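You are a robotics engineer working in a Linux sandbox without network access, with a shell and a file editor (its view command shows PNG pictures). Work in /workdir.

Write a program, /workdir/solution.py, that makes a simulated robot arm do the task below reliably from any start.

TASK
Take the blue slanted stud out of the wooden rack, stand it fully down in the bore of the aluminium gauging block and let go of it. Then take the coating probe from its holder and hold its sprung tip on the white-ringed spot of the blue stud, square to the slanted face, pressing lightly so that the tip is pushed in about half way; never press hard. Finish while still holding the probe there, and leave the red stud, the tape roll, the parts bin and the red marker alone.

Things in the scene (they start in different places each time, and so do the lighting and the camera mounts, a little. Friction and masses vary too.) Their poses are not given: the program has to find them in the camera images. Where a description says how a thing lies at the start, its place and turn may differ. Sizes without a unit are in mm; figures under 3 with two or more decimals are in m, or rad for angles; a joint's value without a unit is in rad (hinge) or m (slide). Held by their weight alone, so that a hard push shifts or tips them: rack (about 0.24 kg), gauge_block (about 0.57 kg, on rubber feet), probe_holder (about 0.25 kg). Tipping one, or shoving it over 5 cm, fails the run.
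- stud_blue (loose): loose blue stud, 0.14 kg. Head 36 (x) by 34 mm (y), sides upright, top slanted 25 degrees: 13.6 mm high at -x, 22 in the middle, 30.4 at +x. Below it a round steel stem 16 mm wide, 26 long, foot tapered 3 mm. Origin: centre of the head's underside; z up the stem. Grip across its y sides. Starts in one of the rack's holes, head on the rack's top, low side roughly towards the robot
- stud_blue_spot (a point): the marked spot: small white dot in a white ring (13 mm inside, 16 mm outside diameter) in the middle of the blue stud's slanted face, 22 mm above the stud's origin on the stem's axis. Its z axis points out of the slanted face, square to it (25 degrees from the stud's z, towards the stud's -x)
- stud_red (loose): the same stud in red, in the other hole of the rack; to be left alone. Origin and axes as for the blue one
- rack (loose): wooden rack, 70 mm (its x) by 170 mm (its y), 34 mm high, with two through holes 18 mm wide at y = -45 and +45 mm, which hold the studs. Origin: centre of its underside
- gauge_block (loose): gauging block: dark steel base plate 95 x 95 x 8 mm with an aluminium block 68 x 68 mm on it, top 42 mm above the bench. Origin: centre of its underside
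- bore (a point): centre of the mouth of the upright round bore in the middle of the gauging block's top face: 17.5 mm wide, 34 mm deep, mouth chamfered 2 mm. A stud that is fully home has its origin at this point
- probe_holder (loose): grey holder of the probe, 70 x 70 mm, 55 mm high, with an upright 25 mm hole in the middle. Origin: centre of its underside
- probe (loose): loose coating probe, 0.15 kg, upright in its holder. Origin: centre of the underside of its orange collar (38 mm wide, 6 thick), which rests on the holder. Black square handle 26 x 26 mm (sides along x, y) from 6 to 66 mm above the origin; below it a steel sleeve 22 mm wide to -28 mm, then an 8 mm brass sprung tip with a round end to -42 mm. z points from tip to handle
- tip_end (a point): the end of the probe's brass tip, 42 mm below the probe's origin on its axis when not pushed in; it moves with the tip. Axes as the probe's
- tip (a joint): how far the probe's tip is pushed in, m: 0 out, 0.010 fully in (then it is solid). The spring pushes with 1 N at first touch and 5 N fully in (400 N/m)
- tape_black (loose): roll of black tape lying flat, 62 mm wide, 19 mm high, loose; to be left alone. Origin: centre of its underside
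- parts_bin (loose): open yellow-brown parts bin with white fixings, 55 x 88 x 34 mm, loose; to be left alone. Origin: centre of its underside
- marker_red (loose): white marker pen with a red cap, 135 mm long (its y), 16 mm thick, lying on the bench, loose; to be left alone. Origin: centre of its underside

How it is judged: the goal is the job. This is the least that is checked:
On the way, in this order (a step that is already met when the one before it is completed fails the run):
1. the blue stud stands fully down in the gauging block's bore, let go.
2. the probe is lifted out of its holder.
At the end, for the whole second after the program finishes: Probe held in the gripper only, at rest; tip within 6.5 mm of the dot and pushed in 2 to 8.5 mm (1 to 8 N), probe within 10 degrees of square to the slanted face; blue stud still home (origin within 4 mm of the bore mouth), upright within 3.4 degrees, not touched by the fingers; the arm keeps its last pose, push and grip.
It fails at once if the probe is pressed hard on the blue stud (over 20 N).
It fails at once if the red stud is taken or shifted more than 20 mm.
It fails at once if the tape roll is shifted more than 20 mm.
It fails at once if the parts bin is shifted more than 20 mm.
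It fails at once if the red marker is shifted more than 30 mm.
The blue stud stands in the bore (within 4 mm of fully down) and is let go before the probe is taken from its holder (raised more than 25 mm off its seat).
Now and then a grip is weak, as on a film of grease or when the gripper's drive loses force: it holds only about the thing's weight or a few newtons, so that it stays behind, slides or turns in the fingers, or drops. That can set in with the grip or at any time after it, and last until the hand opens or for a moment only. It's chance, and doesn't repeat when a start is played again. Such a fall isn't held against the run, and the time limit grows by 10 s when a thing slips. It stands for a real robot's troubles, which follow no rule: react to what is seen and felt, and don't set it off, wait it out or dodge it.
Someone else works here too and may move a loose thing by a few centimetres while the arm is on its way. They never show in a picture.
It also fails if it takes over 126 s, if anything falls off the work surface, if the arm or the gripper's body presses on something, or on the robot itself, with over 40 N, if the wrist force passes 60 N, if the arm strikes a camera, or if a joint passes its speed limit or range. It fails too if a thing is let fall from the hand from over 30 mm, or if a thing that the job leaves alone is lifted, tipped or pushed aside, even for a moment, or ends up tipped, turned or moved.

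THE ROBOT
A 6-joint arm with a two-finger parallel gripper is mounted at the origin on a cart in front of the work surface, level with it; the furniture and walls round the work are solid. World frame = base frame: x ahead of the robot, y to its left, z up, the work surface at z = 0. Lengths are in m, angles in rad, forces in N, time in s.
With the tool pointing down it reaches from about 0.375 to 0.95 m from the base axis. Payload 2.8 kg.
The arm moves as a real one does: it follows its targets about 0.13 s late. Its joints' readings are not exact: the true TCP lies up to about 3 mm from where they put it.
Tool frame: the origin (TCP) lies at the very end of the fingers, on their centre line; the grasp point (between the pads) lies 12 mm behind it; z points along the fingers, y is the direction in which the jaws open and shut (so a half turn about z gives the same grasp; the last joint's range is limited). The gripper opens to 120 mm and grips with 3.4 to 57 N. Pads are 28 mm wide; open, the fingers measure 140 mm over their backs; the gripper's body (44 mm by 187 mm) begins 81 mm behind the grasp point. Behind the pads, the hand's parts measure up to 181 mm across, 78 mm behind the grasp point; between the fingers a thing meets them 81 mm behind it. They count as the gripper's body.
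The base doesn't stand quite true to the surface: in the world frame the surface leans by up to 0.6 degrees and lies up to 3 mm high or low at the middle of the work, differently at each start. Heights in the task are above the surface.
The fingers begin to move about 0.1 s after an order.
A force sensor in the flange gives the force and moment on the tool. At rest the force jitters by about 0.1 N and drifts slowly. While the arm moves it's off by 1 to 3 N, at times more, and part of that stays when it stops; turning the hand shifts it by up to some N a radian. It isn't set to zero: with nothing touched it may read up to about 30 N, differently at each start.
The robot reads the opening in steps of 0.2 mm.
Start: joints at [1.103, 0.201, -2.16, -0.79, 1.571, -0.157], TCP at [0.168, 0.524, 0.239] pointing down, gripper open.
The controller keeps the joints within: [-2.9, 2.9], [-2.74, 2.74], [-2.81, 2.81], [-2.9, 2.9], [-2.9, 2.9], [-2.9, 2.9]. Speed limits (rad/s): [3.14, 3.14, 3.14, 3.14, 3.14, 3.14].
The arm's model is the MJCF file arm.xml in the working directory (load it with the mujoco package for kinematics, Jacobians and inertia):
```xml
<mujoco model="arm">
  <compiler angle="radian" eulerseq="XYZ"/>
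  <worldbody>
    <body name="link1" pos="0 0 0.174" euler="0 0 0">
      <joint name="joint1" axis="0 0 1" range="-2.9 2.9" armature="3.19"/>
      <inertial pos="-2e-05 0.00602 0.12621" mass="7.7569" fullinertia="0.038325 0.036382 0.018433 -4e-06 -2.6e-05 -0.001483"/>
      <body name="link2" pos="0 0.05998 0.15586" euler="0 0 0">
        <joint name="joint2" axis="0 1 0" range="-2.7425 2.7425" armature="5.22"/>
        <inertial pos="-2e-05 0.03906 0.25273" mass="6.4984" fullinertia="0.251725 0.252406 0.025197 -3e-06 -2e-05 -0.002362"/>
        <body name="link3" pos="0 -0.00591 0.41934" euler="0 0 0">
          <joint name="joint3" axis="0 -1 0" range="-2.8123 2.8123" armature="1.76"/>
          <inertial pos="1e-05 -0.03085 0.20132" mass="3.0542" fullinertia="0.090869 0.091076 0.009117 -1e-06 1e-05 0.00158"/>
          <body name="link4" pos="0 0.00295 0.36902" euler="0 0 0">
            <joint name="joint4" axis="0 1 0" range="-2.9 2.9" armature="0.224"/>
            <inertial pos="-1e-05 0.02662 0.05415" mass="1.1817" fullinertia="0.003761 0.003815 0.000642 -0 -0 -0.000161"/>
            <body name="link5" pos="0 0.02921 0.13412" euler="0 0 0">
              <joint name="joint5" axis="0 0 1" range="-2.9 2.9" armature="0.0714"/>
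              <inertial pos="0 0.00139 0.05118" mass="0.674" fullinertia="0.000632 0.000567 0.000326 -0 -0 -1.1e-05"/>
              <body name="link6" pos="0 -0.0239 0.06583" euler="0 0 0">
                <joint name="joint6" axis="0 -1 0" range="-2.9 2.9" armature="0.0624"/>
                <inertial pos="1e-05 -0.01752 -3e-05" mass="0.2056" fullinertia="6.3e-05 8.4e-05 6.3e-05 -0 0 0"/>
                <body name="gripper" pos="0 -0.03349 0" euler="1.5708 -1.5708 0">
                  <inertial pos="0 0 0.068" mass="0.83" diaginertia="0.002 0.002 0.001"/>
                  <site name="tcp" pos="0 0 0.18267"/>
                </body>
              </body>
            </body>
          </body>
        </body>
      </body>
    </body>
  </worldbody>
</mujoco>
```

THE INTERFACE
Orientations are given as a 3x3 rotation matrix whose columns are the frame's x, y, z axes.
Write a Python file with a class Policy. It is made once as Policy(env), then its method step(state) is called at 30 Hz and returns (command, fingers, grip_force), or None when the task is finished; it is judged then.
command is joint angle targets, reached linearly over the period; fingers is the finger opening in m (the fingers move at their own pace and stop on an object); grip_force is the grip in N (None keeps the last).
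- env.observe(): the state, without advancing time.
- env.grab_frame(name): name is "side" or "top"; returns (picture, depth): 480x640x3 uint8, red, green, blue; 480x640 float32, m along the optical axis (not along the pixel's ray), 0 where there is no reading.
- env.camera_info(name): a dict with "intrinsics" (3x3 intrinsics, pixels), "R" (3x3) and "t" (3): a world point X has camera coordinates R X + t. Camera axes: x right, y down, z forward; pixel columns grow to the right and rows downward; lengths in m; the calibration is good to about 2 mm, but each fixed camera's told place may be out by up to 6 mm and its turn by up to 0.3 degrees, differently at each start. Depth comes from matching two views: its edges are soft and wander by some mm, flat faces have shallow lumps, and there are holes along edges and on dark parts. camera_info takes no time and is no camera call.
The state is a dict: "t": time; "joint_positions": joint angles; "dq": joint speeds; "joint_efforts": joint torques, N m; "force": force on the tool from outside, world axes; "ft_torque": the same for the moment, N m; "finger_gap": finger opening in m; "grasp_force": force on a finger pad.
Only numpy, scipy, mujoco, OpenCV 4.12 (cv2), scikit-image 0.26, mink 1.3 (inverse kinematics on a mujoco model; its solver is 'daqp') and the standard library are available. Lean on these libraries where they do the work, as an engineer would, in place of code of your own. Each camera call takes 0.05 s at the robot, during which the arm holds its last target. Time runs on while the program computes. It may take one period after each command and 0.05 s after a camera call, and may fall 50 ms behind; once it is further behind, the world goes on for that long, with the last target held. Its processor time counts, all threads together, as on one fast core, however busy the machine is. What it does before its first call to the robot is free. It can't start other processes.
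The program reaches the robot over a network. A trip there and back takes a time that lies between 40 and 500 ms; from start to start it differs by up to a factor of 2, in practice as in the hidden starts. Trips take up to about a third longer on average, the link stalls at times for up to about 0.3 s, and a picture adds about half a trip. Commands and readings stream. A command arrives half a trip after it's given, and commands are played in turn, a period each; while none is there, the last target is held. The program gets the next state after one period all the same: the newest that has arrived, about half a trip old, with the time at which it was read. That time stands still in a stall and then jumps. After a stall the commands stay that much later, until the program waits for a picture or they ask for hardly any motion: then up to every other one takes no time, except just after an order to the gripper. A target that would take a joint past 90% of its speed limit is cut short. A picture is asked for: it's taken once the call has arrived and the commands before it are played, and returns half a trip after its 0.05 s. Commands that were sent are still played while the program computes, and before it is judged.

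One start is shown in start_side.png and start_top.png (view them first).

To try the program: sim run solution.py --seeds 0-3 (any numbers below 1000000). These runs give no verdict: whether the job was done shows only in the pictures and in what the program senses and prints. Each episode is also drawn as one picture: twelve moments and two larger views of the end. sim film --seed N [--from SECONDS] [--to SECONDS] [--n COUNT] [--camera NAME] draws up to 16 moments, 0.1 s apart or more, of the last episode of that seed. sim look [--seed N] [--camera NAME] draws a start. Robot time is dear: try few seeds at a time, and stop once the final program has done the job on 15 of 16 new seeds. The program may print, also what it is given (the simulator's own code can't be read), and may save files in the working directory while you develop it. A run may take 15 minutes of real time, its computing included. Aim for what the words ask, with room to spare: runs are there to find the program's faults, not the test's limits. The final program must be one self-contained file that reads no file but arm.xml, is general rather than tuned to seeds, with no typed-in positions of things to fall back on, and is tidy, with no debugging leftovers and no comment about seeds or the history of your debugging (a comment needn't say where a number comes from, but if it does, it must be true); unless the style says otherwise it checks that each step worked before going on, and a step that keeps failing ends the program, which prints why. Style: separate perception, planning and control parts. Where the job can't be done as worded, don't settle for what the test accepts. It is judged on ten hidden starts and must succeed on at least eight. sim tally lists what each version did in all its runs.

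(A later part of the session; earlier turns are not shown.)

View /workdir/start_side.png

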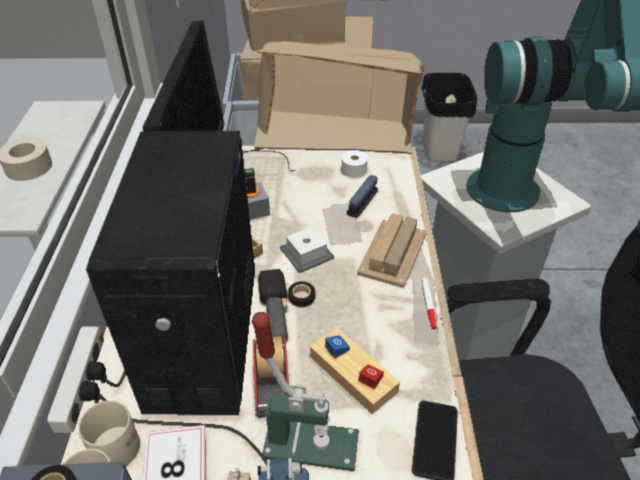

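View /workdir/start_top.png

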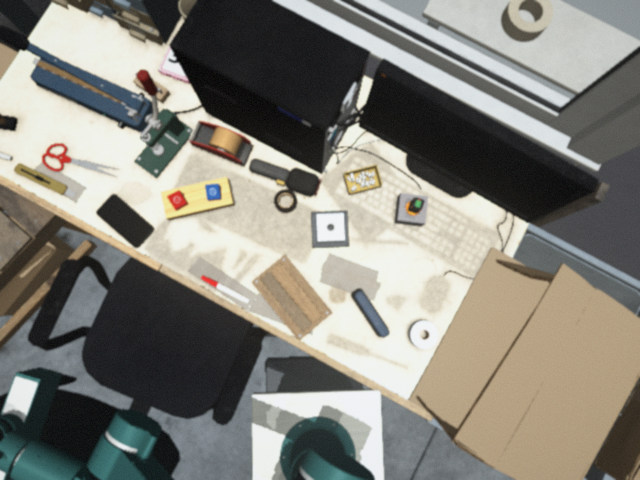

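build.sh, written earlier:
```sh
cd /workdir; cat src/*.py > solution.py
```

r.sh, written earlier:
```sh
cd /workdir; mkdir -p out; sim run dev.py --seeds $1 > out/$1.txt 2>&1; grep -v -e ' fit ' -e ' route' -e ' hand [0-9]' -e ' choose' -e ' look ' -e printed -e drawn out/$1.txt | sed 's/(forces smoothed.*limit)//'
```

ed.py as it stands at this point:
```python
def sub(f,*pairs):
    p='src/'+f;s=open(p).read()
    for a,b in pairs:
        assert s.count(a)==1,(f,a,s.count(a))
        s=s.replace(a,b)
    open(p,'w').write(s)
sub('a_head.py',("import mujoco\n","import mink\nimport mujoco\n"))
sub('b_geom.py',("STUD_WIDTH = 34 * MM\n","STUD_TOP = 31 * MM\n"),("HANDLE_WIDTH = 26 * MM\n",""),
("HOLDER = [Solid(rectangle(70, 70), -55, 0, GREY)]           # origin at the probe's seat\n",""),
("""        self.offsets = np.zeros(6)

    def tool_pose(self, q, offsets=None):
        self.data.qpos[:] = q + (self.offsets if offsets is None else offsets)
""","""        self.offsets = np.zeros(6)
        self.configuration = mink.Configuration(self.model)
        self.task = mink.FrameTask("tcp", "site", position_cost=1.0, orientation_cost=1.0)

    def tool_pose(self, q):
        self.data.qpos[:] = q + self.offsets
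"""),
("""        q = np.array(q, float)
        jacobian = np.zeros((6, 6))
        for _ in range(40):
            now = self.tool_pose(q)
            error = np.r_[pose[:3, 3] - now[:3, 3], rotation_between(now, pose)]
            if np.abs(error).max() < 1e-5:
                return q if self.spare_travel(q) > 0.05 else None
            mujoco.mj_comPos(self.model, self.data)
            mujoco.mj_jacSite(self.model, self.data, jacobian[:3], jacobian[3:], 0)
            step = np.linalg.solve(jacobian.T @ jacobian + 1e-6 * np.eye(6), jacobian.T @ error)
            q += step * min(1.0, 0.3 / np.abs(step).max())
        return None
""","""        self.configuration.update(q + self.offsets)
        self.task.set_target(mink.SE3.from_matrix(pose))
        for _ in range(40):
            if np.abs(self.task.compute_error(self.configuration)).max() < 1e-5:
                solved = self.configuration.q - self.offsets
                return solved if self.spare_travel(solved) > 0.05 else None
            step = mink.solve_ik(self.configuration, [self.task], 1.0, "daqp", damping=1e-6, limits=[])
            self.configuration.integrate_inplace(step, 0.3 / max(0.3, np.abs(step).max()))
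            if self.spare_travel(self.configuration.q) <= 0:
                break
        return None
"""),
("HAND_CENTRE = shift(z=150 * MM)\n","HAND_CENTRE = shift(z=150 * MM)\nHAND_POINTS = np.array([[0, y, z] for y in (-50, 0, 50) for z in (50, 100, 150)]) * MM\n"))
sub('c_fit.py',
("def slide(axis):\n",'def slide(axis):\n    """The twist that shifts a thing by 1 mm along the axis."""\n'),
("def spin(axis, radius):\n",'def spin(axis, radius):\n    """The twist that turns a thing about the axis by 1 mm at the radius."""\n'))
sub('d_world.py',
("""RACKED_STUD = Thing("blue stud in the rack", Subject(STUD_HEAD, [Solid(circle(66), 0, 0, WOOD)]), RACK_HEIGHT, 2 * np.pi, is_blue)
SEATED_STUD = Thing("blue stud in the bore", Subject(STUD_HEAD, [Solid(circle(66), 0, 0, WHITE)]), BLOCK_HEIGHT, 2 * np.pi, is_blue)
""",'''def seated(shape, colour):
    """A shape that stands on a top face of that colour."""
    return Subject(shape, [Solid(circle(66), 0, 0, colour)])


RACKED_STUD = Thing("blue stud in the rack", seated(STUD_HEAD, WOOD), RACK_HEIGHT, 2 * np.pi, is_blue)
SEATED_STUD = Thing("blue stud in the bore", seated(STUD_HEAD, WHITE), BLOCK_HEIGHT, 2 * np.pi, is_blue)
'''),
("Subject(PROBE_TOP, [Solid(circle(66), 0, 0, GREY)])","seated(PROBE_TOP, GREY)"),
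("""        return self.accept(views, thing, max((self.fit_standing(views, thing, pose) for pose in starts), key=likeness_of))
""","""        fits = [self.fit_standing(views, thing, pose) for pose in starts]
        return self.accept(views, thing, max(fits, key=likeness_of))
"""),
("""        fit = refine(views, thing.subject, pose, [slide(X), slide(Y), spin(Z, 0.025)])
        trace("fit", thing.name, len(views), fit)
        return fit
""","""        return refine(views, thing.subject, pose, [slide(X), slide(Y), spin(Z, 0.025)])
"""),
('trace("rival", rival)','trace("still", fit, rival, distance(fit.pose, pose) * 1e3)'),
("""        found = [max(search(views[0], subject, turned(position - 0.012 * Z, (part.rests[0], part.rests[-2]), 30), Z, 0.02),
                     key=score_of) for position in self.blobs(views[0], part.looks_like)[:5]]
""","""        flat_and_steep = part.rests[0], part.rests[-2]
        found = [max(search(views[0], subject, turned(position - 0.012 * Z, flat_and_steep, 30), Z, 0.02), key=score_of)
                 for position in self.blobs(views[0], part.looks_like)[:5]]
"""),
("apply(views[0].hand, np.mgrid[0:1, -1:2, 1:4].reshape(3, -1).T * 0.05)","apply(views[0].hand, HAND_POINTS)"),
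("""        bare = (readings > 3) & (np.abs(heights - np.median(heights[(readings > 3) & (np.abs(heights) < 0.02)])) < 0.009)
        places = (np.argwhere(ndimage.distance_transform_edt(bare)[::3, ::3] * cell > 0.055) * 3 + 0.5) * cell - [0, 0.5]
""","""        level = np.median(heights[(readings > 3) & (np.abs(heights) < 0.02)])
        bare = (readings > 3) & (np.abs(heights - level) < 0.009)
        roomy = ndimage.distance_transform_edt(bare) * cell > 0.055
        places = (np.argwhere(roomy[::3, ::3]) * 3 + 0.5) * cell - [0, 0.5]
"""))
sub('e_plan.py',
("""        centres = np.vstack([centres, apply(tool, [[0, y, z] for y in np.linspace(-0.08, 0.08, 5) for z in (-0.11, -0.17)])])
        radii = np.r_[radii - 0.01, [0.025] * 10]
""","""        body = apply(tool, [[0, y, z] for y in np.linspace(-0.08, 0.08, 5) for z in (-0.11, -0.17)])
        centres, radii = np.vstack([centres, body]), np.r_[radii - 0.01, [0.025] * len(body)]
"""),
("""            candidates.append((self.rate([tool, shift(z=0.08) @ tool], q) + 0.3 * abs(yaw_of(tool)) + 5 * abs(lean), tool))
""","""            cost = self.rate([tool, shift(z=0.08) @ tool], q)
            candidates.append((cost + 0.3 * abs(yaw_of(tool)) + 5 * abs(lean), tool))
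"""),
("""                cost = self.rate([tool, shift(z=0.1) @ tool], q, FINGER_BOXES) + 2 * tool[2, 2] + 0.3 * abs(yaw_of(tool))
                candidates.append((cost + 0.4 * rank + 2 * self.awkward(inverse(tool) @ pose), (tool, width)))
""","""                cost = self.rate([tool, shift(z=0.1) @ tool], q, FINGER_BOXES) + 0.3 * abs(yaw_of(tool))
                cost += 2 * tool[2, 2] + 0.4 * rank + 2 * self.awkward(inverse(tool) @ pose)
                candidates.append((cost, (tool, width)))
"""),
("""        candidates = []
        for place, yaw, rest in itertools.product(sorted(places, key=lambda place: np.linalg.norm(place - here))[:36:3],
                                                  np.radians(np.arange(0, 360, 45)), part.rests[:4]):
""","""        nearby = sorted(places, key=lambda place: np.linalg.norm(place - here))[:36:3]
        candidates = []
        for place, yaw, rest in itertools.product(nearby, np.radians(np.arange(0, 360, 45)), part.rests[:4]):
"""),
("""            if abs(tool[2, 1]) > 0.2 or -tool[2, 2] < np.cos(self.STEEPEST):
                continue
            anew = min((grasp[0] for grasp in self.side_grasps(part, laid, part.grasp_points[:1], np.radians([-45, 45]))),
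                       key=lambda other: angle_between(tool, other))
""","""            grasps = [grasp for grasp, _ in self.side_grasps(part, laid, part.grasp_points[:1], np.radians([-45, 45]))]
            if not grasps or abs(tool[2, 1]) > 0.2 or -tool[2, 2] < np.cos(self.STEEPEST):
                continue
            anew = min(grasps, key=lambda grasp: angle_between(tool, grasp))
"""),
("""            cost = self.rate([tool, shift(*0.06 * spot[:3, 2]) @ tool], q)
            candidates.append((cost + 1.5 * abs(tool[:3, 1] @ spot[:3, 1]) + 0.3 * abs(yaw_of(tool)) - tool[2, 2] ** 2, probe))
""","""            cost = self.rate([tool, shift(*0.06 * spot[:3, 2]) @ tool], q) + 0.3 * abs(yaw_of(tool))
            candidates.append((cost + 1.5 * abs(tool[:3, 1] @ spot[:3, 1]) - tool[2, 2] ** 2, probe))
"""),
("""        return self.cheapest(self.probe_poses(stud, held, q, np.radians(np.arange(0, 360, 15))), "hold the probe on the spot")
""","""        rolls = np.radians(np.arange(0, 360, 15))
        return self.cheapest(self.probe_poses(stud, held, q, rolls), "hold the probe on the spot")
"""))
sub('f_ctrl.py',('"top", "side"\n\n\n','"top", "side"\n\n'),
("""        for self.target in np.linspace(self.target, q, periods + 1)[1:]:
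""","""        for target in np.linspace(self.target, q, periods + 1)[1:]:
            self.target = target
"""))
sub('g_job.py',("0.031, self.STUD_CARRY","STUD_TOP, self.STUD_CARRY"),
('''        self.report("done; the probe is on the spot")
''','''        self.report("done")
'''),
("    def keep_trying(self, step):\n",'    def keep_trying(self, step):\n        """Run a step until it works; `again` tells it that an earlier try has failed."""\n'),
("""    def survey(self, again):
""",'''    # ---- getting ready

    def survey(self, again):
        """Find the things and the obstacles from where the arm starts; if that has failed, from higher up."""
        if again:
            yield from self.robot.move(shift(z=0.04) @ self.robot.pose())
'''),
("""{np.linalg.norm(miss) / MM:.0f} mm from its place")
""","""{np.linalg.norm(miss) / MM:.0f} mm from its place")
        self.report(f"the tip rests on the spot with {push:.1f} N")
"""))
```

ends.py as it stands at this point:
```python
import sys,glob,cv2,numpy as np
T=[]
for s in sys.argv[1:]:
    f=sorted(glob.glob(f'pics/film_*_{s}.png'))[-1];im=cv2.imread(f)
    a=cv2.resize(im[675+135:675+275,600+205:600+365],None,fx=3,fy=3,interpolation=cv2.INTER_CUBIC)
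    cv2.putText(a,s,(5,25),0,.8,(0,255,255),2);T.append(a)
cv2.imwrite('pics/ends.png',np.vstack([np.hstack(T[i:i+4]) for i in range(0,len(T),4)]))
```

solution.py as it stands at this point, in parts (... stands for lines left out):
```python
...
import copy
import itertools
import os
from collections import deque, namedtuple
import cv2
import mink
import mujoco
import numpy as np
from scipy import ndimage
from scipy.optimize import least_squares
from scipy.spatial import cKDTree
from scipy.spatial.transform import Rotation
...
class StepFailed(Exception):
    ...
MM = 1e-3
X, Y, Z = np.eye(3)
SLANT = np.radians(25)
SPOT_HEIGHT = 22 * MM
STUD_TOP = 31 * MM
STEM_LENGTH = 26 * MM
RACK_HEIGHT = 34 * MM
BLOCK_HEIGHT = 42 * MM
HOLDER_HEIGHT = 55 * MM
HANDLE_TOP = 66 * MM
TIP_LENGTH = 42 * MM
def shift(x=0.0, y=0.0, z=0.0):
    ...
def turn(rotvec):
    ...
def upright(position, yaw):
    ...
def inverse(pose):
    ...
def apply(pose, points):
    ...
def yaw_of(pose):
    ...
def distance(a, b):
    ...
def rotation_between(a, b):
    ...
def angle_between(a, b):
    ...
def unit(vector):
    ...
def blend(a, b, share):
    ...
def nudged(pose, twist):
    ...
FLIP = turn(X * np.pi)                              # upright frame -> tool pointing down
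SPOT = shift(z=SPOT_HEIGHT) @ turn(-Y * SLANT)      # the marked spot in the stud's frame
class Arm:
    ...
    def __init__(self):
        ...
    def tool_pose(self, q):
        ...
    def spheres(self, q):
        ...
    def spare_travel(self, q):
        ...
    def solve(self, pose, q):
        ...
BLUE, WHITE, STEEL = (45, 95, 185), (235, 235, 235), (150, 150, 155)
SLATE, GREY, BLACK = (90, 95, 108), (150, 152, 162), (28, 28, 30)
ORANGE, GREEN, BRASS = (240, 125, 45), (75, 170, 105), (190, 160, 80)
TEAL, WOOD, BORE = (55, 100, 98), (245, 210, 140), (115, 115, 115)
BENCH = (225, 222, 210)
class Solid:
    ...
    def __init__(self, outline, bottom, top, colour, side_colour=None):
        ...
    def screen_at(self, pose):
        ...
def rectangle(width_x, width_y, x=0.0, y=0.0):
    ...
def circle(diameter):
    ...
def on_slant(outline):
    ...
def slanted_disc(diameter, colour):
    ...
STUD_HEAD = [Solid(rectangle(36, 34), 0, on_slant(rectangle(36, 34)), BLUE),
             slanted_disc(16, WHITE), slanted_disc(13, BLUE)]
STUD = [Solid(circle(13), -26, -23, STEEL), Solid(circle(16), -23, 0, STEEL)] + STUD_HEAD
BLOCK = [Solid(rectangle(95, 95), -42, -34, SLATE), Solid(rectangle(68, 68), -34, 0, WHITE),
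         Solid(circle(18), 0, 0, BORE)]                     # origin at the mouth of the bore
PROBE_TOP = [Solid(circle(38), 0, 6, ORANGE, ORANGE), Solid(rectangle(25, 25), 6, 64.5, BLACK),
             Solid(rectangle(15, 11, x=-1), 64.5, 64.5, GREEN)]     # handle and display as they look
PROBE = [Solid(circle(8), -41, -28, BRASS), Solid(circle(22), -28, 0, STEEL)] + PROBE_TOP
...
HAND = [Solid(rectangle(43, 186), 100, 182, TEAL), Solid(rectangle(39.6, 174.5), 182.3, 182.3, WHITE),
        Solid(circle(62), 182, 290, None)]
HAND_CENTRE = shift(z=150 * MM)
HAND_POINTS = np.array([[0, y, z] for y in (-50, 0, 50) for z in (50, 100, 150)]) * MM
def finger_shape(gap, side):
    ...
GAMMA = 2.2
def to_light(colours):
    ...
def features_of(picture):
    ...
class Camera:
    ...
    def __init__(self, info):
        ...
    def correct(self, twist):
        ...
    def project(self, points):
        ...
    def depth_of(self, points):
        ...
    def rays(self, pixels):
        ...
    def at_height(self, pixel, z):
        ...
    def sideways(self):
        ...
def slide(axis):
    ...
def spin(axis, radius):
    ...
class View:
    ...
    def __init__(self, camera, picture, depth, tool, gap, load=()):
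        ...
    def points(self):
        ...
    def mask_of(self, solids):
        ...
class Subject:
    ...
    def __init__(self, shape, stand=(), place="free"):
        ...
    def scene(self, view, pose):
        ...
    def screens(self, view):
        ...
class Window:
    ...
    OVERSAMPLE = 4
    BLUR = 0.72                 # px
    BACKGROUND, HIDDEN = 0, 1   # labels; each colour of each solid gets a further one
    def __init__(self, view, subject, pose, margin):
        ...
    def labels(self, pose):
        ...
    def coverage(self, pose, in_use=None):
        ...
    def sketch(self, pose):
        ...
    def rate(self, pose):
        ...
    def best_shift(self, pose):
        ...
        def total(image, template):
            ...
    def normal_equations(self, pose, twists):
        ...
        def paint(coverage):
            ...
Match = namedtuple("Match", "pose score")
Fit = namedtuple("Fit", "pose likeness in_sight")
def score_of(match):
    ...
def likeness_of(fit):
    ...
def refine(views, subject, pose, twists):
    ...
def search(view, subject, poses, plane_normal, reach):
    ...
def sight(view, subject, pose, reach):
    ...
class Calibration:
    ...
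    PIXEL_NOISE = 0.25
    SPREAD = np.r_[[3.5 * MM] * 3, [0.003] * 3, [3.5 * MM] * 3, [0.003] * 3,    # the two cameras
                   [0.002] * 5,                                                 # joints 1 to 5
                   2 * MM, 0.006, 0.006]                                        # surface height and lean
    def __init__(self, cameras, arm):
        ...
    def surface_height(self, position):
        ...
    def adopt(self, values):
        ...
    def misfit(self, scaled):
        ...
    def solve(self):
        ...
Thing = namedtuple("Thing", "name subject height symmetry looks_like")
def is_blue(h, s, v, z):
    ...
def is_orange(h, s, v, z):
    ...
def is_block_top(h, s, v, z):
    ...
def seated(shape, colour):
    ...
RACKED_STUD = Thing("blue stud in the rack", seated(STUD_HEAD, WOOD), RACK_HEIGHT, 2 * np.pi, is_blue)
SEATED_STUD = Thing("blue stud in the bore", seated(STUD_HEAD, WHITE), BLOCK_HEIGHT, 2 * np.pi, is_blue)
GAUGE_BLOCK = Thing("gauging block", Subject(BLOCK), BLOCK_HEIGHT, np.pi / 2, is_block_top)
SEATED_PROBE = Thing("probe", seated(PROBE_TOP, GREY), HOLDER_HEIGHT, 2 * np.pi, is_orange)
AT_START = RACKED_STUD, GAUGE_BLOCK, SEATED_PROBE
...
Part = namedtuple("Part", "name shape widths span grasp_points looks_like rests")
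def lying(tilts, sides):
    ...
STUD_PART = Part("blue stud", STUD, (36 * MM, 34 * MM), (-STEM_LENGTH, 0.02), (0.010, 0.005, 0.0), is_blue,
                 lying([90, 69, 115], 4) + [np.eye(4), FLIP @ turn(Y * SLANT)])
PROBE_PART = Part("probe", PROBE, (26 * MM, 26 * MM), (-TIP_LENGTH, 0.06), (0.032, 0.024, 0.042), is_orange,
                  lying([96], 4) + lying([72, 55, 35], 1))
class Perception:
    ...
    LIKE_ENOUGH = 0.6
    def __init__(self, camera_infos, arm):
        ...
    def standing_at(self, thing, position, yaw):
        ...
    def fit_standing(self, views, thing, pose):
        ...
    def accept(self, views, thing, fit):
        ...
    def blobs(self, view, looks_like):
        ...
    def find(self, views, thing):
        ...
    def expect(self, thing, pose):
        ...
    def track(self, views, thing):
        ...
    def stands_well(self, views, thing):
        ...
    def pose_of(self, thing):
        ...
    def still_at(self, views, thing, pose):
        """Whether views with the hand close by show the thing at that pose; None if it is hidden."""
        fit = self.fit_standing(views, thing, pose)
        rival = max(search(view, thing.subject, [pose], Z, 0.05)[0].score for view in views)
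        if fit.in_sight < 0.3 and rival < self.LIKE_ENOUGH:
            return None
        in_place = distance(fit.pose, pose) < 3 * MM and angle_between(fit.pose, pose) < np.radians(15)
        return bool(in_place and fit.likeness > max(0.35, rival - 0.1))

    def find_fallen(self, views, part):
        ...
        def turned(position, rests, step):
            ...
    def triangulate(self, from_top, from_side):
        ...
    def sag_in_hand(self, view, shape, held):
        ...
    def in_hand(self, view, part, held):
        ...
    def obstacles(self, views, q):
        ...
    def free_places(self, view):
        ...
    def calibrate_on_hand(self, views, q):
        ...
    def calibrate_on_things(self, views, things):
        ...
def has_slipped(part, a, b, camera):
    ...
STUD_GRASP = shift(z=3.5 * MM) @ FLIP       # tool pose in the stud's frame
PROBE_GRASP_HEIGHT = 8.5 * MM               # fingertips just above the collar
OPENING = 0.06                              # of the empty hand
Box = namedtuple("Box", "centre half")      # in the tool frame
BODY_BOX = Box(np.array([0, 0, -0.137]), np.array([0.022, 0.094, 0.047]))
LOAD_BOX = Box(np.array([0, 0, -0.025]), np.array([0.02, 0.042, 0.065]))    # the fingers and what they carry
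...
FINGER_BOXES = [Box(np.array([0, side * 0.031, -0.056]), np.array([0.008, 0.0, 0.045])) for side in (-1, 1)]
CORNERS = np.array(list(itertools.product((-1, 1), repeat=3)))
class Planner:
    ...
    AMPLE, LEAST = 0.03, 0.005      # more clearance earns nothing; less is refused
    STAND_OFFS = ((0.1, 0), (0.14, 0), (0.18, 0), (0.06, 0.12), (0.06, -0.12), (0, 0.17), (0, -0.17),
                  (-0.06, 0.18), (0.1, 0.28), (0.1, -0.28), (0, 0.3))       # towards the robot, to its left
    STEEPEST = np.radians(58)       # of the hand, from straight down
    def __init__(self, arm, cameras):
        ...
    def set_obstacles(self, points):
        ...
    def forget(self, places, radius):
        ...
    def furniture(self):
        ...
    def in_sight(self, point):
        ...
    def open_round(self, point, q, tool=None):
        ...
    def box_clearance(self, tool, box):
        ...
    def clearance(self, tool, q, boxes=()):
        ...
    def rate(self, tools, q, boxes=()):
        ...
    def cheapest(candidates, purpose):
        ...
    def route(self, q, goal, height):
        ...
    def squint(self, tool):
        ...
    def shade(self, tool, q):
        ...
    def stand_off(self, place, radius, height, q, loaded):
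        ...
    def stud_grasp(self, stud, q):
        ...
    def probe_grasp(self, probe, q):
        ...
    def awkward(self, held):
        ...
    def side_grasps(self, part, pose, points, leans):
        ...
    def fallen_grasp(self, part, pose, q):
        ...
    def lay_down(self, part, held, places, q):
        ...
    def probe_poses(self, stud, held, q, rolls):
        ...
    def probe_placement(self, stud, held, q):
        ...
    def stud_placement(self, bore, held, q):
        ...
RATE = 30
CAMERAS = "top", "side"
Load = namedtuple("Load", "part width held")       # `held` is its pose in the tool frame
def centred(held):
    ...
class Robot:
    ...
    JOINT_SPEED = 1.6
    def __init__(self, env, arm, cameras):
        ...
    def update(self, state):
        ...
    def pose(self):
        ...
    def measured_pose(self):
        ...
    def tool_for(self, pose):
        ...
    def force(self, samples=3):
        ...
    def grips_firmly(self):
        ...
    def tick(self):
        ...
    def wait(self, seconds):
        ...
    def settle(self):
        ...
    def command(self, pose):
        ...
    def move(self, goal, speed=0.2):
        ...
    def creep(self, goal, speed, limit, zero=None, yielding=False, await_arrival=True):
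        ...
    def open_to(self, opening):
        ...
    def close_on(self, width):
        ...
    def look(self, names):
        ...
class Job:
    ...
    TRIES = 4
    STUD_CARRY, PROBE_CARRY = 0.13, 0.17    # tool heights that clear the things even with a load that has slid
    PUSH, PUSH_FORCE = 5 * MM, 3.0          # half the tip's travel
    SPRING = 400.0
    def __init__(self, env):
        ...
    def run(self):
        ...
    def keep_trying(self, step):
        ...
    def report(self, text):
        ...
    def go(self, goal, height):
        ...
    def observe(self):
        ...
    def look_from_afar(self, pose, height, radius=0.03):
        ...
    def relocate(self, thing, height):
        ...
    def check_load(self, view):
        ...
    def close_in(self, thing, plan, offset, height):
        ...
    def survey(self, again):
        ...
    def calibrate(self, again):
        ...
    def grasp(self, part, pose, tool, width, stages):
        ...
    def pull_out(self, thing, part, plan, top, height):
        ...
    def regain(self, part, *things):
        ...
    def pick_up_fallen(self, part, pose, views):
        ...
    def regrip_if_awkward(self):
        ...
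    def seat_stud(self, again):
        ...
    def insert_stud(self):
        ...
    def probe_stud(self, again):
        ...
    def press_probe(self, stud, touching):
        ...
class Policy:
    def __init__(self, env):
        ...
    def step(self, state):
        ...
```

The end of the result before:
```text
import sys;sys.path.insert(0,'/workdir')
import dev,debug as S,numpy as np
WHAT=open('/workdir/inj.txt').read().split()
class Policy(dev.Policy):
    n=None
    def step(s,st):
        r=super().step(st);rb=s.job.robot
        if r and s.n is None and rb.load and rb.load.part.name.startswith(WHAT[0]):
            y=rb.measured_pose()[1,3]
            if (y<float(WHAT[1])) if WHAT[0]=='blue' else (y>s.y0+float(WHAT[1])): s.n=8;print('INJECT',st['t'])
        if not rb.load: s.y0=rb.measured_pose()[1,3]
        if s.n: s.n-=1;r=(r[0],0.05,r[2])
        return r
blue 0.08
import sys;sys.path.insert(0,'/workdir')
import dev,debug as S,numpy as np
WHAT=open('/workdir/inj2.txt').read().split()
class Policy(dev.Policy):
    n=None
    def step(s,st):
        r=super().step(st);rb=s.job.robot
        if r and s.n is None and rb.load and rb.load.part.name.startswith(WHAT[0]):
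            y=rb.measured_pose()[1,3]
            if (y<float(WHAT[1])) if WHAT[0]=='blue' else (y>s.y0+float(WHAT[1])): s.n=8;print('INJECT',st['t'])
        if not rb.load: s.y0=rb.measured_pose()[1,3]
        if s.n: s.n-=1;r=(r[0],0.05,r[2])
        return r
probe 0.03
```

```bash
cd /workdir; sh r.sh 30 inj3.py > a1.txt & sh r.sh 31 inj.py > a2.txt & sh r.sh 32 inj2.py > a3.txt; wait; cat a1.txt a2.txt a3.txt | cut -c1-170
```

```text
seed 30: ran (66.89 s, 3.32 s of it while the program computed)
  peaks : {'wrist_N': 12.31, 'joint_speed': 0.42}
        still [579.6 323.3  31.2] yaw -17.8 like 0.87 seen 0.79 0.87 0.13
        closed 33.84 4.0 [-0.4 -0.3  0. ]
    14 s: the fingers squeeze with only 4 N; opening them again
        closed 33.84 24.91 [ 0.2 -0.2  0.2]
        still [ 484.7 -110.2   42. ] yaw -0.7 like 0.70 seen 0.94 0.68 0.28
        held 0.9 1.0 [ 0.7  0.  -1. ] -0.1 gain 0.01
        touch 3.46 of 6.0 [-0.5 -2.8  4.6] [ 0.3 -1.1  0. ]
        left [ 0.3 -1.1 -0.5]
        stands 2 [ 484.4 -109.6   41.4] yaw 99.0 like 0.86 seen 1.00 [ 0.5 -0.5 -0.2] 2.98
        still [ 468.2 -317.6   55.5] yaw -13.1 like 0.78 seen 0.80 0.79 0.41
        closed 25.94 4.0 [-0.  -0.1 -0. ]
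    48 s: the fingers squeeze with only 4 N; opening them again
        closed 25.94 25.0 [-0.  -0.1  0. ]
        still [ 485.7 -110.6   41.5] yaw 98.2 like 0.85 seen 1.00 0.88 2.11
        held 0.76 1.0 [-0.7  0.  -0.8] 0.8 gain 0.0
        held 0.78 1.0 [-0.3  0.  -0.6] 0.5 gain -0.0
        push 2.81 [ 0.32 -0.43  2.81]
        held 0.71 1.0 [-0.2  0.   0.4] 0.3 gain -0.0
        still [ 487.  -109.6   41.5] yaw 99.6 like 0.84 seen 0.76 0.86 2.98
        final push 2.8 miss [ 0.1 -0.   1.1]
    65 s: the tip rests on the spot with 2.8 N
    65 s: done
    log 43_6519
1 run
seed 31: ran (112.47 s, 7.47 s of it while the program computed)
  peaks : {'wrist_N': 20.45, 'joint_speed': 0.47}; upsets: ['gauge_block was moved 18 mm at 22.5 s']
        still [556.8 305.3  34.9] yaw 28.7 like 0.74 seen 1.00 0.77 1.6
        closed 33.84 24.99 [-0.   0.1  0.3]
    INJECT 22.0167
    WEAK 22.625 0.0 0.040043999999999996
    23 s: what was held has slipped out of the fingers; trying again
    weak over 22.975 0.0 0.0235
        fallen [ 612.8 -117.    19.1] yaw 56.0 like 0.73 seen 1.00 [ 0.82 -0.56 -0.1 ]
    27 s: the blue stud has fallen; picking it up
        closed 35.91 24.97 [-0.4  0.1  0.7]
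        touch 6.84 of 10.0 [-1.1 -0.4  3. ] [0. 0. 0.]
        closed 35.91 24.93 [0.2 0.  0.2]
        still [ 572.8 -223.3   42. ] yaw 71.7 like 0.39 seen 0.93 0.6 9.89
        held 0.26 0.59 [-19.6   0.   39.3] 43.7 gain 0.26
    62 s: the gauging block seems to have moved; looking again
        held 0.69 1.0 [ 1.7 -0.  -7.1] 6.7 gain 0.3
    67 s: the blue stud has slipped in the fingers
        still [ 575.5 -215.5   42.2] yaw 71.8 like 0.57 seen 0.91 0.58 1.1
        held 0.95 0.22 [3.4 0.  2.2] -9.6 gain 0.19
        touch 10.38 of 16.0 [-4.   5.5 10.5] [-0.3  0.6  0. ]
        left [-0.3  0.6  8.6]
        stands 2 [ 577.2 -214.9   42.5] yaw 19.0 like 0.88 seen 1.00 [1.2 0.6 0.3] 3.59
        still [ 419.6 -282.5   54.6] yaw 13.6 like 0.79 seen 0.96 0.83 0.12
        closed 26.13 24.73 [0.5 0.4 0.2]
        still [ 576.  -215.6   42.3] yaw 18.7 like 0.86 seen 1.00 0.88 0.1
        held 0.75 1.0 [-1.3  0.  -0.5] 0.1 gain 0.02
        held 0.72 1.0 [-2.  -0.  -1.1] 1.9 gain 0.02
        push 2.36 [0.21 0.16 2.36]
        push 2.91 [-0.74  0.31  2.91]
        held 0.63 1.0 [-1.2  0.  -0.4] -0.1 gain 0.01
        still [ 575.6 -216.4   42.3] yaw 20.2 like 0.86 seen 0.71 0.84 0.98
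        final push 2.89 miss [-0.1  0.  -0.4]
    111 s: the tip rests on the spot with 2.9 N
    111 s: done
    log 44_11074
1 run
seed 32: stopped at 126.01 s: out of time (126.01 s, 9.93 s of it while the program computed)
  peaks : {'wrist_N': 15.25, 'joint_speed': 0.5}
        still [553.5 180.1  33. ] yaw -2.7 like 0.76 seen 0.95 0.75 0.52
        closed 33.84 25.0 [0.1 0.2 0. ]
        still [ 495.2 -103.7   41.8] yaw 8.7 like 0.72 seen 0.94 0.69 0.27
        held 0.71 1.0 [ 1.6  0.  -4.6] 1.2 gain 0.01
        touch 3.69 of 6.0 [-1.5  0.6  4.2] [0.1 0.  0. ]
        left [ 1.1  0.5 -0.7]
        stands 2 [ 506.3 -101.6   41.9] yaw 99.9 like 0.89 seen 1.00 [ 0.1  0.  -0.2] 1.41
        still [ 450.3 -307.9   55.9] yaw -2.6 like 0.78 seen 0.87 0.76 0.42
        closed 26.13 25.0 [-0.   0.  -0.4]
    INJECT 50.8417
    WEAK 51.2833 0.0 0.032336
    52 s: what was held has slipped out of the fingers; trying again
    weak over 51.65 0.0 0.018987999999999998
        fallen [ 568.4 -282.5   17.4] yaw -87.9 like 0.74 seen 1.00 [ 1.    0.03 -0.09]
    55 s: the probe has fallen; picking it up
        closed 31.02 24.73 [-0.4  0.1  0.9]
    67 s: the fingers closed to 31 mm, not 26 mm; trying again
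        fallen [ 567.4 -281.4   17.1] yaw 136.3 like 0.73 seen 1.00 [ 0.99  0.12 -0.09]
    72 s: the probe has fallen; picking it up
        touch 18.06 of 20.0 [-4.7  1.   6.2] [0. 0. 0.]
    81 s: the fingers met something on their way down to the probe; trying again
        fallen [ 567.5 -281.4   16.8] yaw 137.9 like 0.73 seen 1.00 [ 0.99  0.13 -0.09]
    86 s: the probe has fallen; picking it up
        closed 27.26 23.58 [ 0.1 -0.5  0.2]
        touch 9.23 of 10.0 [-0.5 -0.7  3.1] [0. 0. 0.]
        closed 25.94 24.87 [ 0.3 -0.5  0.2]
        still [ 506.8 -101.9   42.2] yaw 100.1 like 0.86 seen 1.00 0.9 0.34
        held 0.64 1.0 [-1.   0.  -3.2] -0.8 gain 0.02
1 run
```

```bash
cd /workdir; cat > ed7.py <<'E'
exec(open('ed.py').read().split("sub('a_head")[0])
sub('d_world.py',("""        in_place = distance(fit.pose, pose) < 3 * MM and""","""        tolerance = 3 * MM if len(views) > 1 else 7 * MM        # one view tells little along its line of sight
        in_place = distance(fit.pose, pose) < tolerance and"""))
E
python ed7.py; sh build.sh; awk 'length>120' solution.py; md5sum solution.py; for s in 300 301 302 303; do sim run solution.py --seeds $s > fin/$s.txt 2>&1 & done; wait; cat fin/30[0-3].txt | sed 's/(forces smoothed.*limit)//' | grep -v -e drawn -e '^1 run' -e printed:
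```

```text
54fabbd5e2ea385e3cd10aefc4dd0309  solution.py
seed 300: ran (73.9 s, 3.85 s of it while the program computed)
  peaks : {'wrist_N': 17.78, 'joint_speed': 0.44}; upsets: ['gauge_block was moved 15 mm at 7.6 s']
    23 s: the gauging block seems to have moved; looking again
    72 s: the tip rests on the spot with 2.9 N
    72 s: done
seed 301: ran (68.69 s, 4.47 s of it while the program computed)
  peaks : {'wrist_N': 4.25, 'joint_speed': 0.41}; upsets: ['gauge_block was moved 23 mm at 17.4 s']
    21 s: the gauging block seems to have moved; looking again
    67 s: the tip rests on the spot with 2.9 N
    67 s: done
seed 302: ran (69.22 s, 3.79 s of it while the program computed)
  peaks : {'wrist_N': 15.13, 'joint_speed': 0.41}; upsets: ['gauge_block was moved 35 mm at 18.0 s']
    21 s: the gauging block seems to have moved; looking again
    68 s: the tip rests on the spot with 3.2 N
    68 s: done
seed 303: ran (62.97 s, 3.77 s of it while the program computed)
  peaks : {'wrist_N': 2.91, 'joint_speed': 0.49}
    61 s: the tip rests on the spot with 3.1 N
    61 s: done
```

```bash
cd /workdir; for s in 304 305 306 307; do sim run solution.py --seeds $s > fin/$s.txt 2>&1 & done; wait; cat fin/30[4-7].txt | sed 's/(forces smoothed.*limit)//' | grep -v -e drawn -e '^1 run' -e printed:; python ends.py $(seq 300 307)
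```

View /workdir/pics/ends.png

```text
seed 304: ran (67.38 s, 3.77 s of it while the program computed)
  peaks : {'wrist_N': 8.35, 'joint_speed': 0.45}
    66 s: the tip rests on the spot with 2.8 N
    66 s: done
seed 305: ran (75.1 s, 4.17 s of it while the program computed)
  peaks : {'wrist_N': 18.85, 'joint_speed': 0.45}; upsets: ['gauge_block was moved 32 mm at 18.7 s']
    23 s: the gauging block seems to have moved; looking again
    74 s: the tip rests on the spot with 2.9 N
    74 s: done
seed 306: ran (69.68 s, 4.7 s of it while the program computed)
  peaks : {'wrist_N': 12.47, 'joint_speed': 0.48}; upsets: ['gauge_block was moved 31 mm at 9.6 s']
    21 s: the gauging block seems to have moved; looking again
    68 s: the tip rests on the spot with 3.2 N
    68 s: done
seed 307: ran (67.77 s, 3.17 s of it while the program computed)
  peaks : {'wrist_N': 18.7, 'joint_speed': 0.43}
    66 s: the tip rests on the spot with 2.8 N
    66 s: done
```

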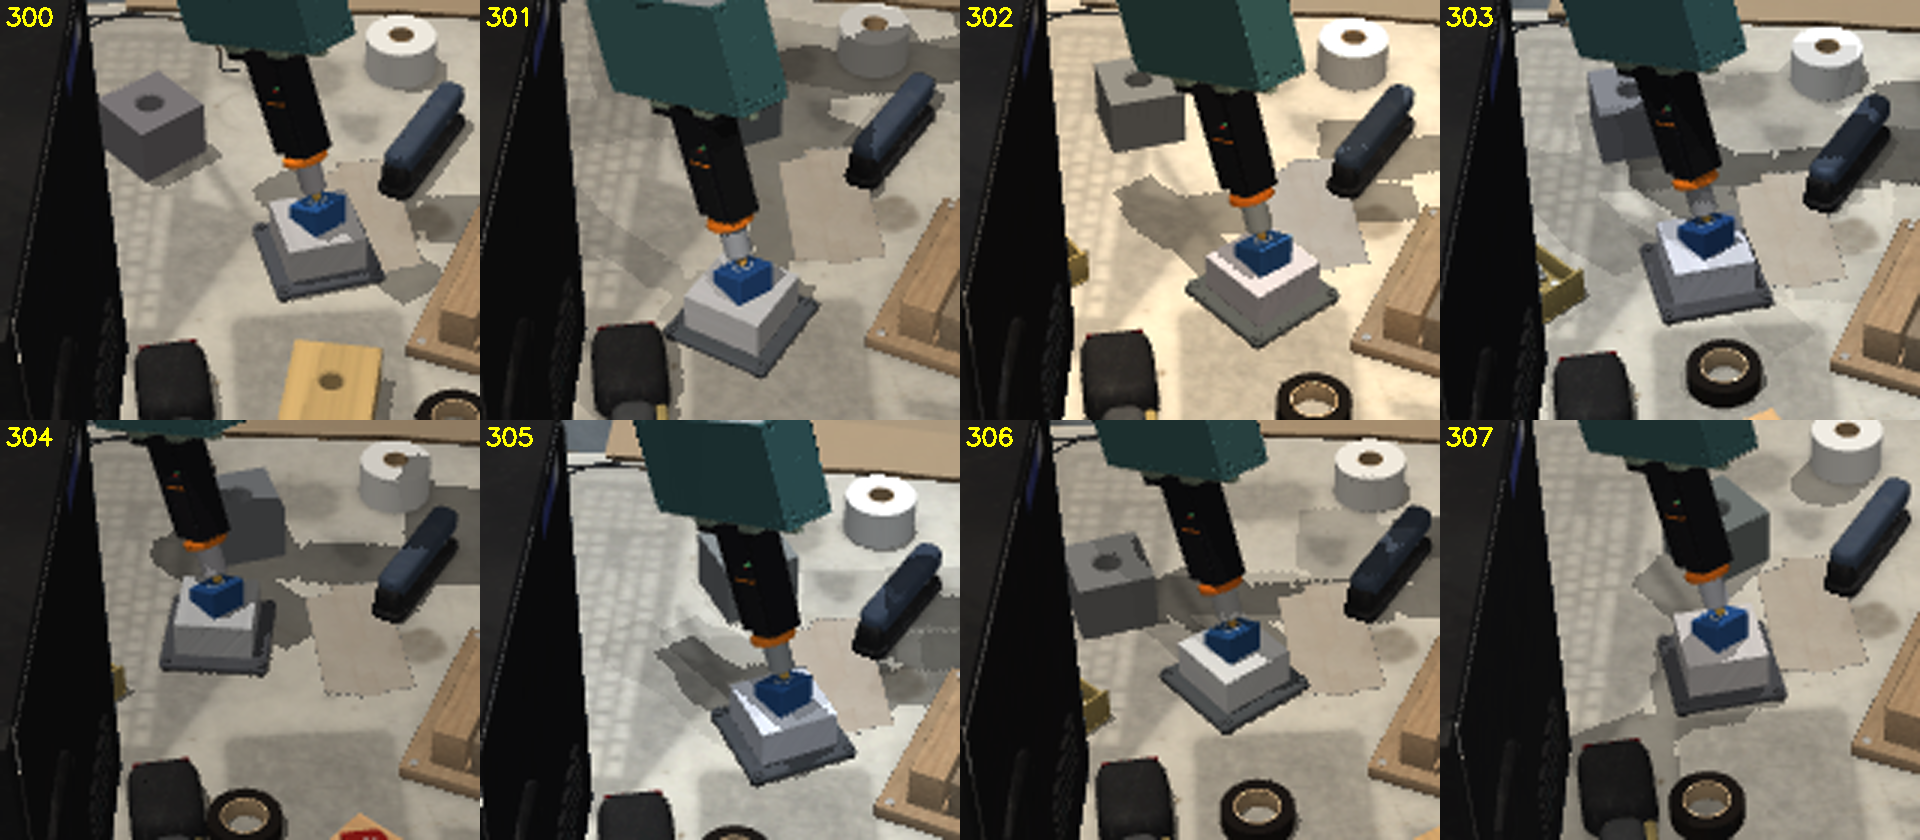

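```bash
cd /workdir; for b in "308 309 310 311" "312 313 314 315"; do for s in $b; do sim run solution.py --seeds $s > fin/$s.txt 2>&1 & done; wait; done; cat fin/30[89].txt fin/31?.txt | sed 's/(forces smoothed.*limit)//' | grep -v -e drawn -e '^1 run' -e printed:; python ends.py $(seq 308 315); md5sum solution.py
```

View /workdir/pics/ends.png

```text
seed 308: ran (68.68 s, 4.27 s of it while the program computed)
  peaks : {'wrist_N': 11.06, 'joint_speed': 0.47}; upsets: ['gauge_block was moved 21 mm at 17.7 s']
    21 s: the gauging block seems to have moved; looking again
    67 s: the tip rests on the spot with 3.0 N
    67 s: done
seed 309: ran (63.93 s, 3.27 s of it while the program computed)
  peaks : {'wrist_N': 12.24, 'joint_speed': 0.44}
    62 s: the tip rests on the spot with 2.9 N
    62 s: done
seed 310: ran (82.88 s, 3.7 s of it while the program computed)
  peaks : {'wrist_N': 17.88, 'joint_speed': 0.44}
    65 s: the probe has slipped in the fingers
    66 s: the probe moved while pressing; trying again
    81 s: the tip rests on the spot with 3.1 N
    81 s: done
seed 311: ran (70.39 s, 3.31 s of it while the program computed)
  peaks : {'wrist_N': 18.14, 'joint_speed': 0.46}
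    50 s: the fingers squeeze with only 5 N; opening them again
    69 s: the tip rests on the spot with 2.5 N
    69 s: done
seed 312: ran (77.93 s, 3.81 s of it while the program computed)
  peaks : {'wrist_N': 18.23, 'joint_speed': 0.41}; upsets: ['gauge_block was moved 31 mm at 21.3 s']
    25 s: the gauging block seems to have moved; looking again
    76 s: the tip rests on the spot with 2.6 N
    76 s: done
seed 313: ran (75.63 s, 4.33 s of it while the program computed)
  peaks : {'wrist_N': 19.23, 'joint_speed': 0.47}; upsets: ['gauge_block was moved 16 mm at 20.9 s']
    25 s: the gauging block seems to have moved; looking again
    74 s: the tip rests on the spot with 3.4 N
    74 s: done
seed 314: ran (70.43 s, 4.07 s of it while the program computed)
  peaks : {'wrist_N': 9.25, 'joint_speed': 0.46}; upsets: ['gauge_block was moved 18 mm at 18.8 s']
    22 s: the gauging block seems to have moved; looking again
    69 s: the tip rests on the spot with 3.0 N
    69 s: done
seed 315: ran (65.96 s, 2.73 s of it while the program computed)
  peaks : {'wrist_N': 12.21, 'joint_speed': 0.41}
    64 s: the tip rests on the spot with 2.9 N
    64 s: done
54fabbd5e2ea385e3cd10aefc4dd0309  solution.py
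```

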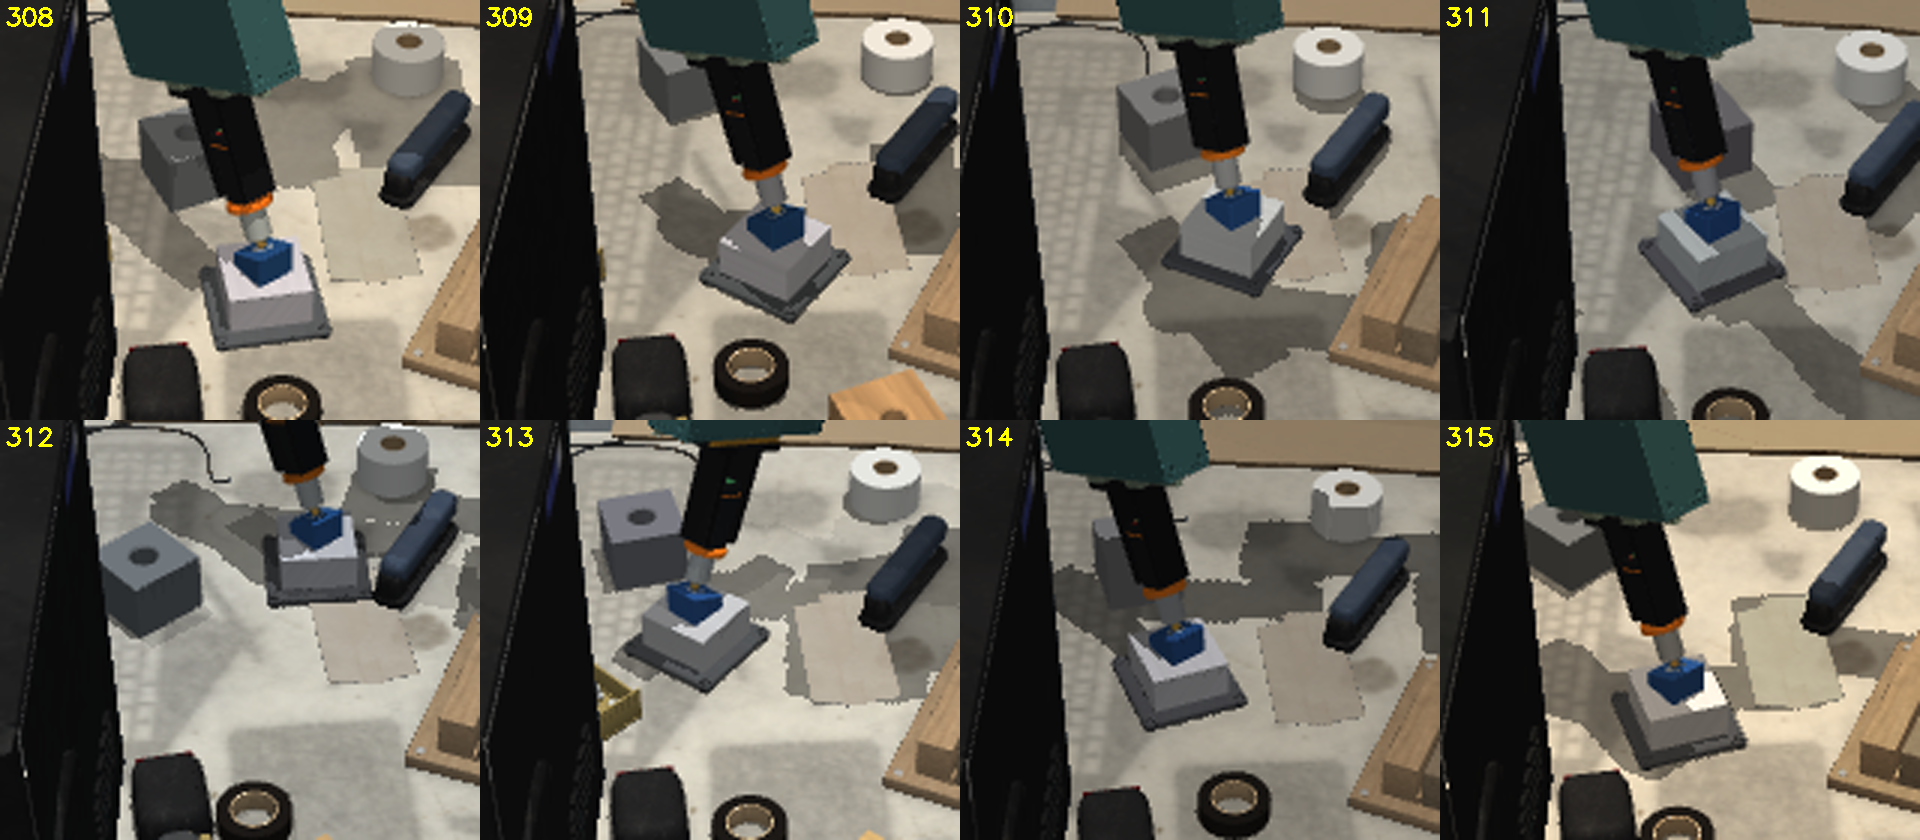

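```bash
cd /workdir; sim tally | tail -22 | cut -c1-260; grep -n -i "seed\|debug\|trace\|open(" solution.py; python - <<'E'
import glob,cv2,numpy as np
T=[]
for s in range(300,316):
    im=cv2.imread(sorted(glob.glob(f'pics/film_*_{s}.png'))[-1])
    a=np.hstack([im[65:195,115:220],im[450+65:450+195,900+115:900+220]]);a=cv2.resize(a,None,fx=2,fy=2,interpolation=cv2.INTER_CUBIC);cv2.putText(a,str(s),(3,20),0,.7,(0,255,255),2);T.append(a)
G=np.vstack([np.hstack(T[i:i+4]) for i in range(0,16,4)])
im=cv2.imread(sorted(glob.glob('pics/film_*_310.png'))[-1]);z=cv2.resize(im[835:900,884:908],(384,1040),interpolation=cv2.INTER_CUBIC)
cv2.imwrite('pics/ends.png',np.hstack([G,z]))
E
```

View /workdir/pics/ends.png

```text
versions 1-3: 16 runs
version 4, dev.py: 6 runs, on seeds 2-7; peak wrist force 20 N, highest fall 0 mm, largest shift of a thing to be left alone 2 mm
version 5, dev.py: 14 runs, on seeds 8-17; peak wrist force 19 N, highest fall 1 mm, largest shift of a thing to be left alone 2 mm
version 6, inj.py: 9 runs, on seeds 20-24; peak wrist force 19 N, highest fall 78 mm, largest shift of a thing to be left alone 2 mm
version 7, inj2.py: 7 runs, on seeds 25-28; peak wrist force 19 N, highest fall 94 mm, largest shift of a thing to be left alone 11 mm
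version 8, solution.py: 12 runs, on seeds 100-111; peak wrist force 21 N, highest fall 0 mm, largest shift of a thing to be left alone 2 mm
version 9, dev.py: 3 runs, on seeds 109-110; peak wrist force 11 N, highest fall 0 mm, largest shift of a thing to be left alone 1 mm
version 10, solution.py: 2 runs, on seeds 109-110; peak wrist force 19 N, highest fall 0 mm, largest shift of a thing to be left alone 1 mm
version 11, solution.py: 4 runs, on seeds 200-203; peak wrist force 19 N, highest fall 0 mm, largest shift of a thing to be left alone 1 mm
version 12, inj3.py: 1 runs, on seeds 30; peak wrist force 12 N, highest fall 0 mm, largest shift of a thing to be left alone 0 mm
version 13, inj.py: 1 runs, on seeds 31; peak wrist force 20 N, highest fall 67 mm, largest shift of a thing to be left alone 1 mm
version 14, inj2.py: 1 runs, on seeds 32; peak wrist force 15 N, highest fall 89 mm, largest shift of a thing to be left alone 0 mm
version 15, solution.py as it stands: 16 runs, on seeds 300-315; peak wrist force 19 N, highest fall 0 mm, largest shift of a thing to be left alone 2 mm
```

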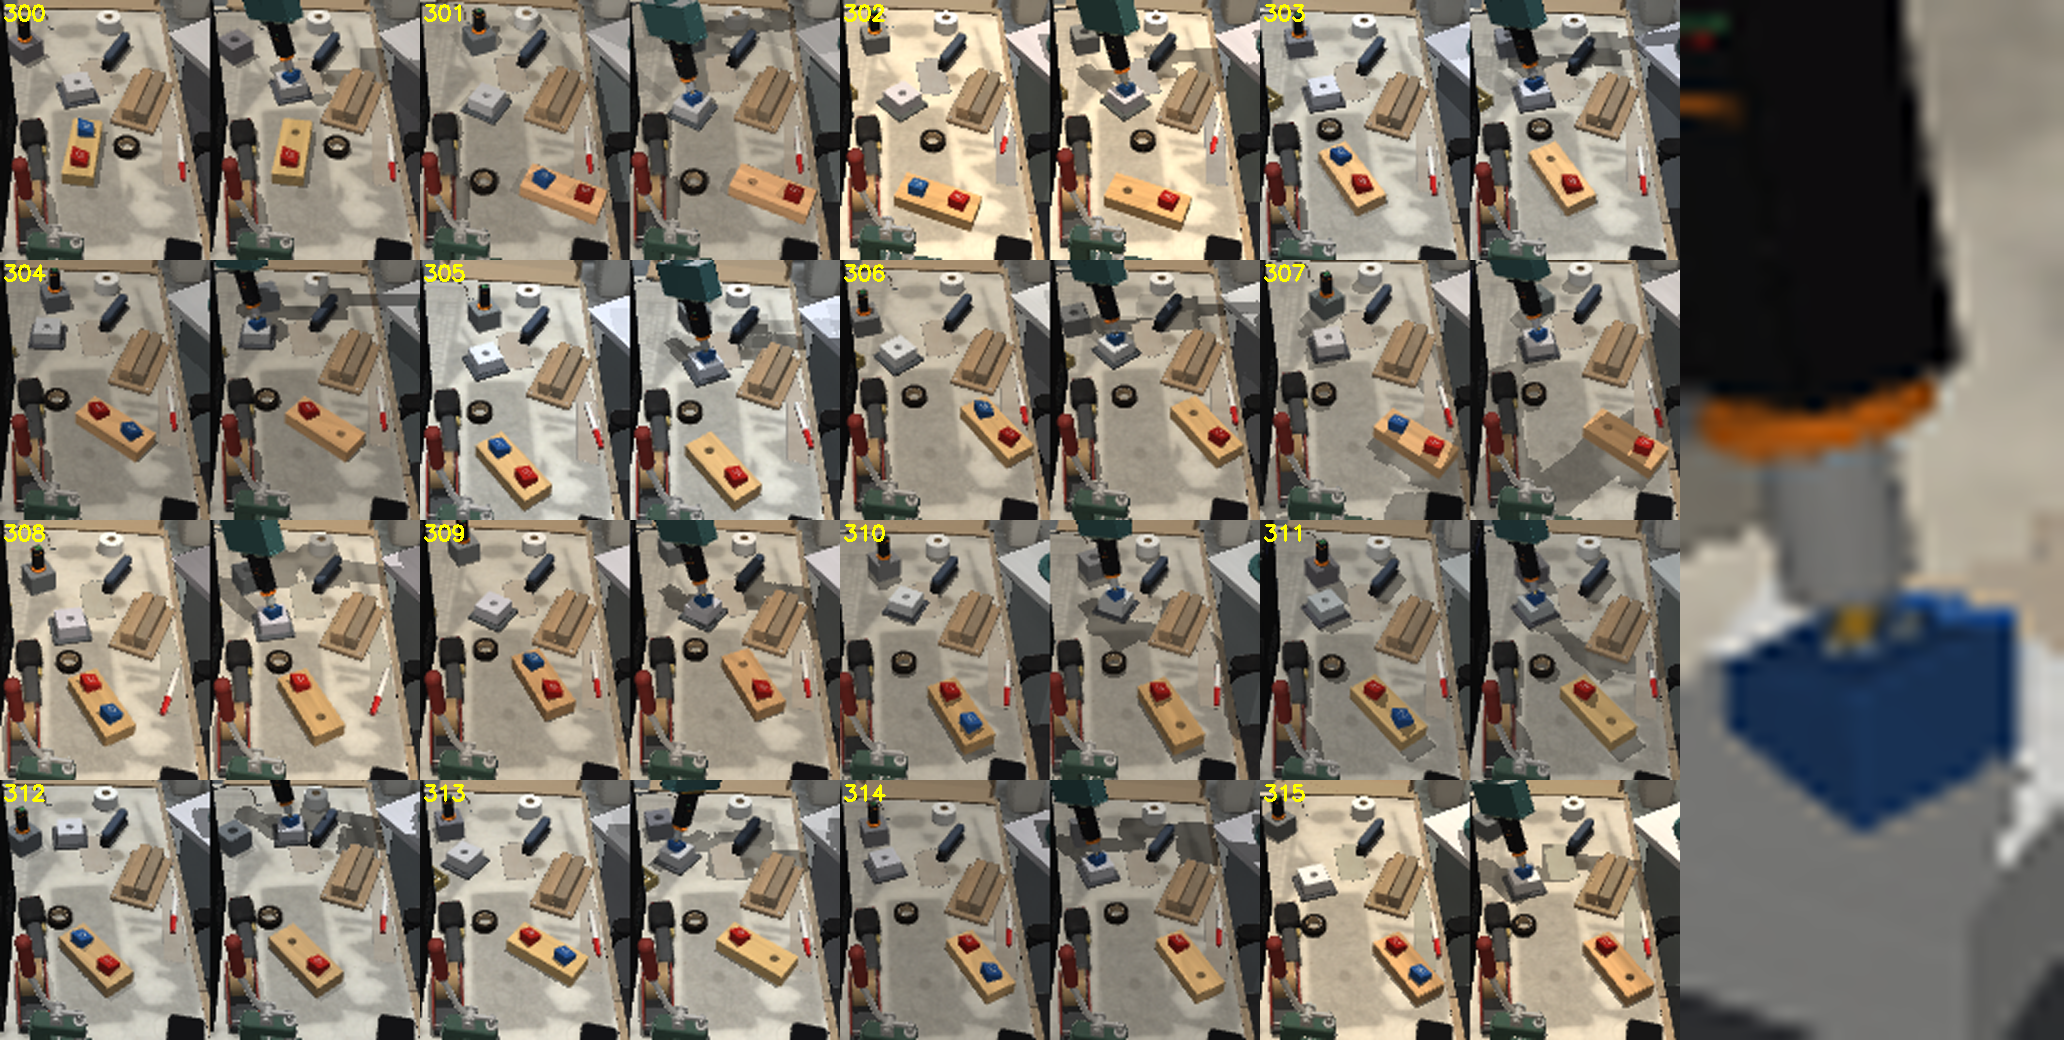

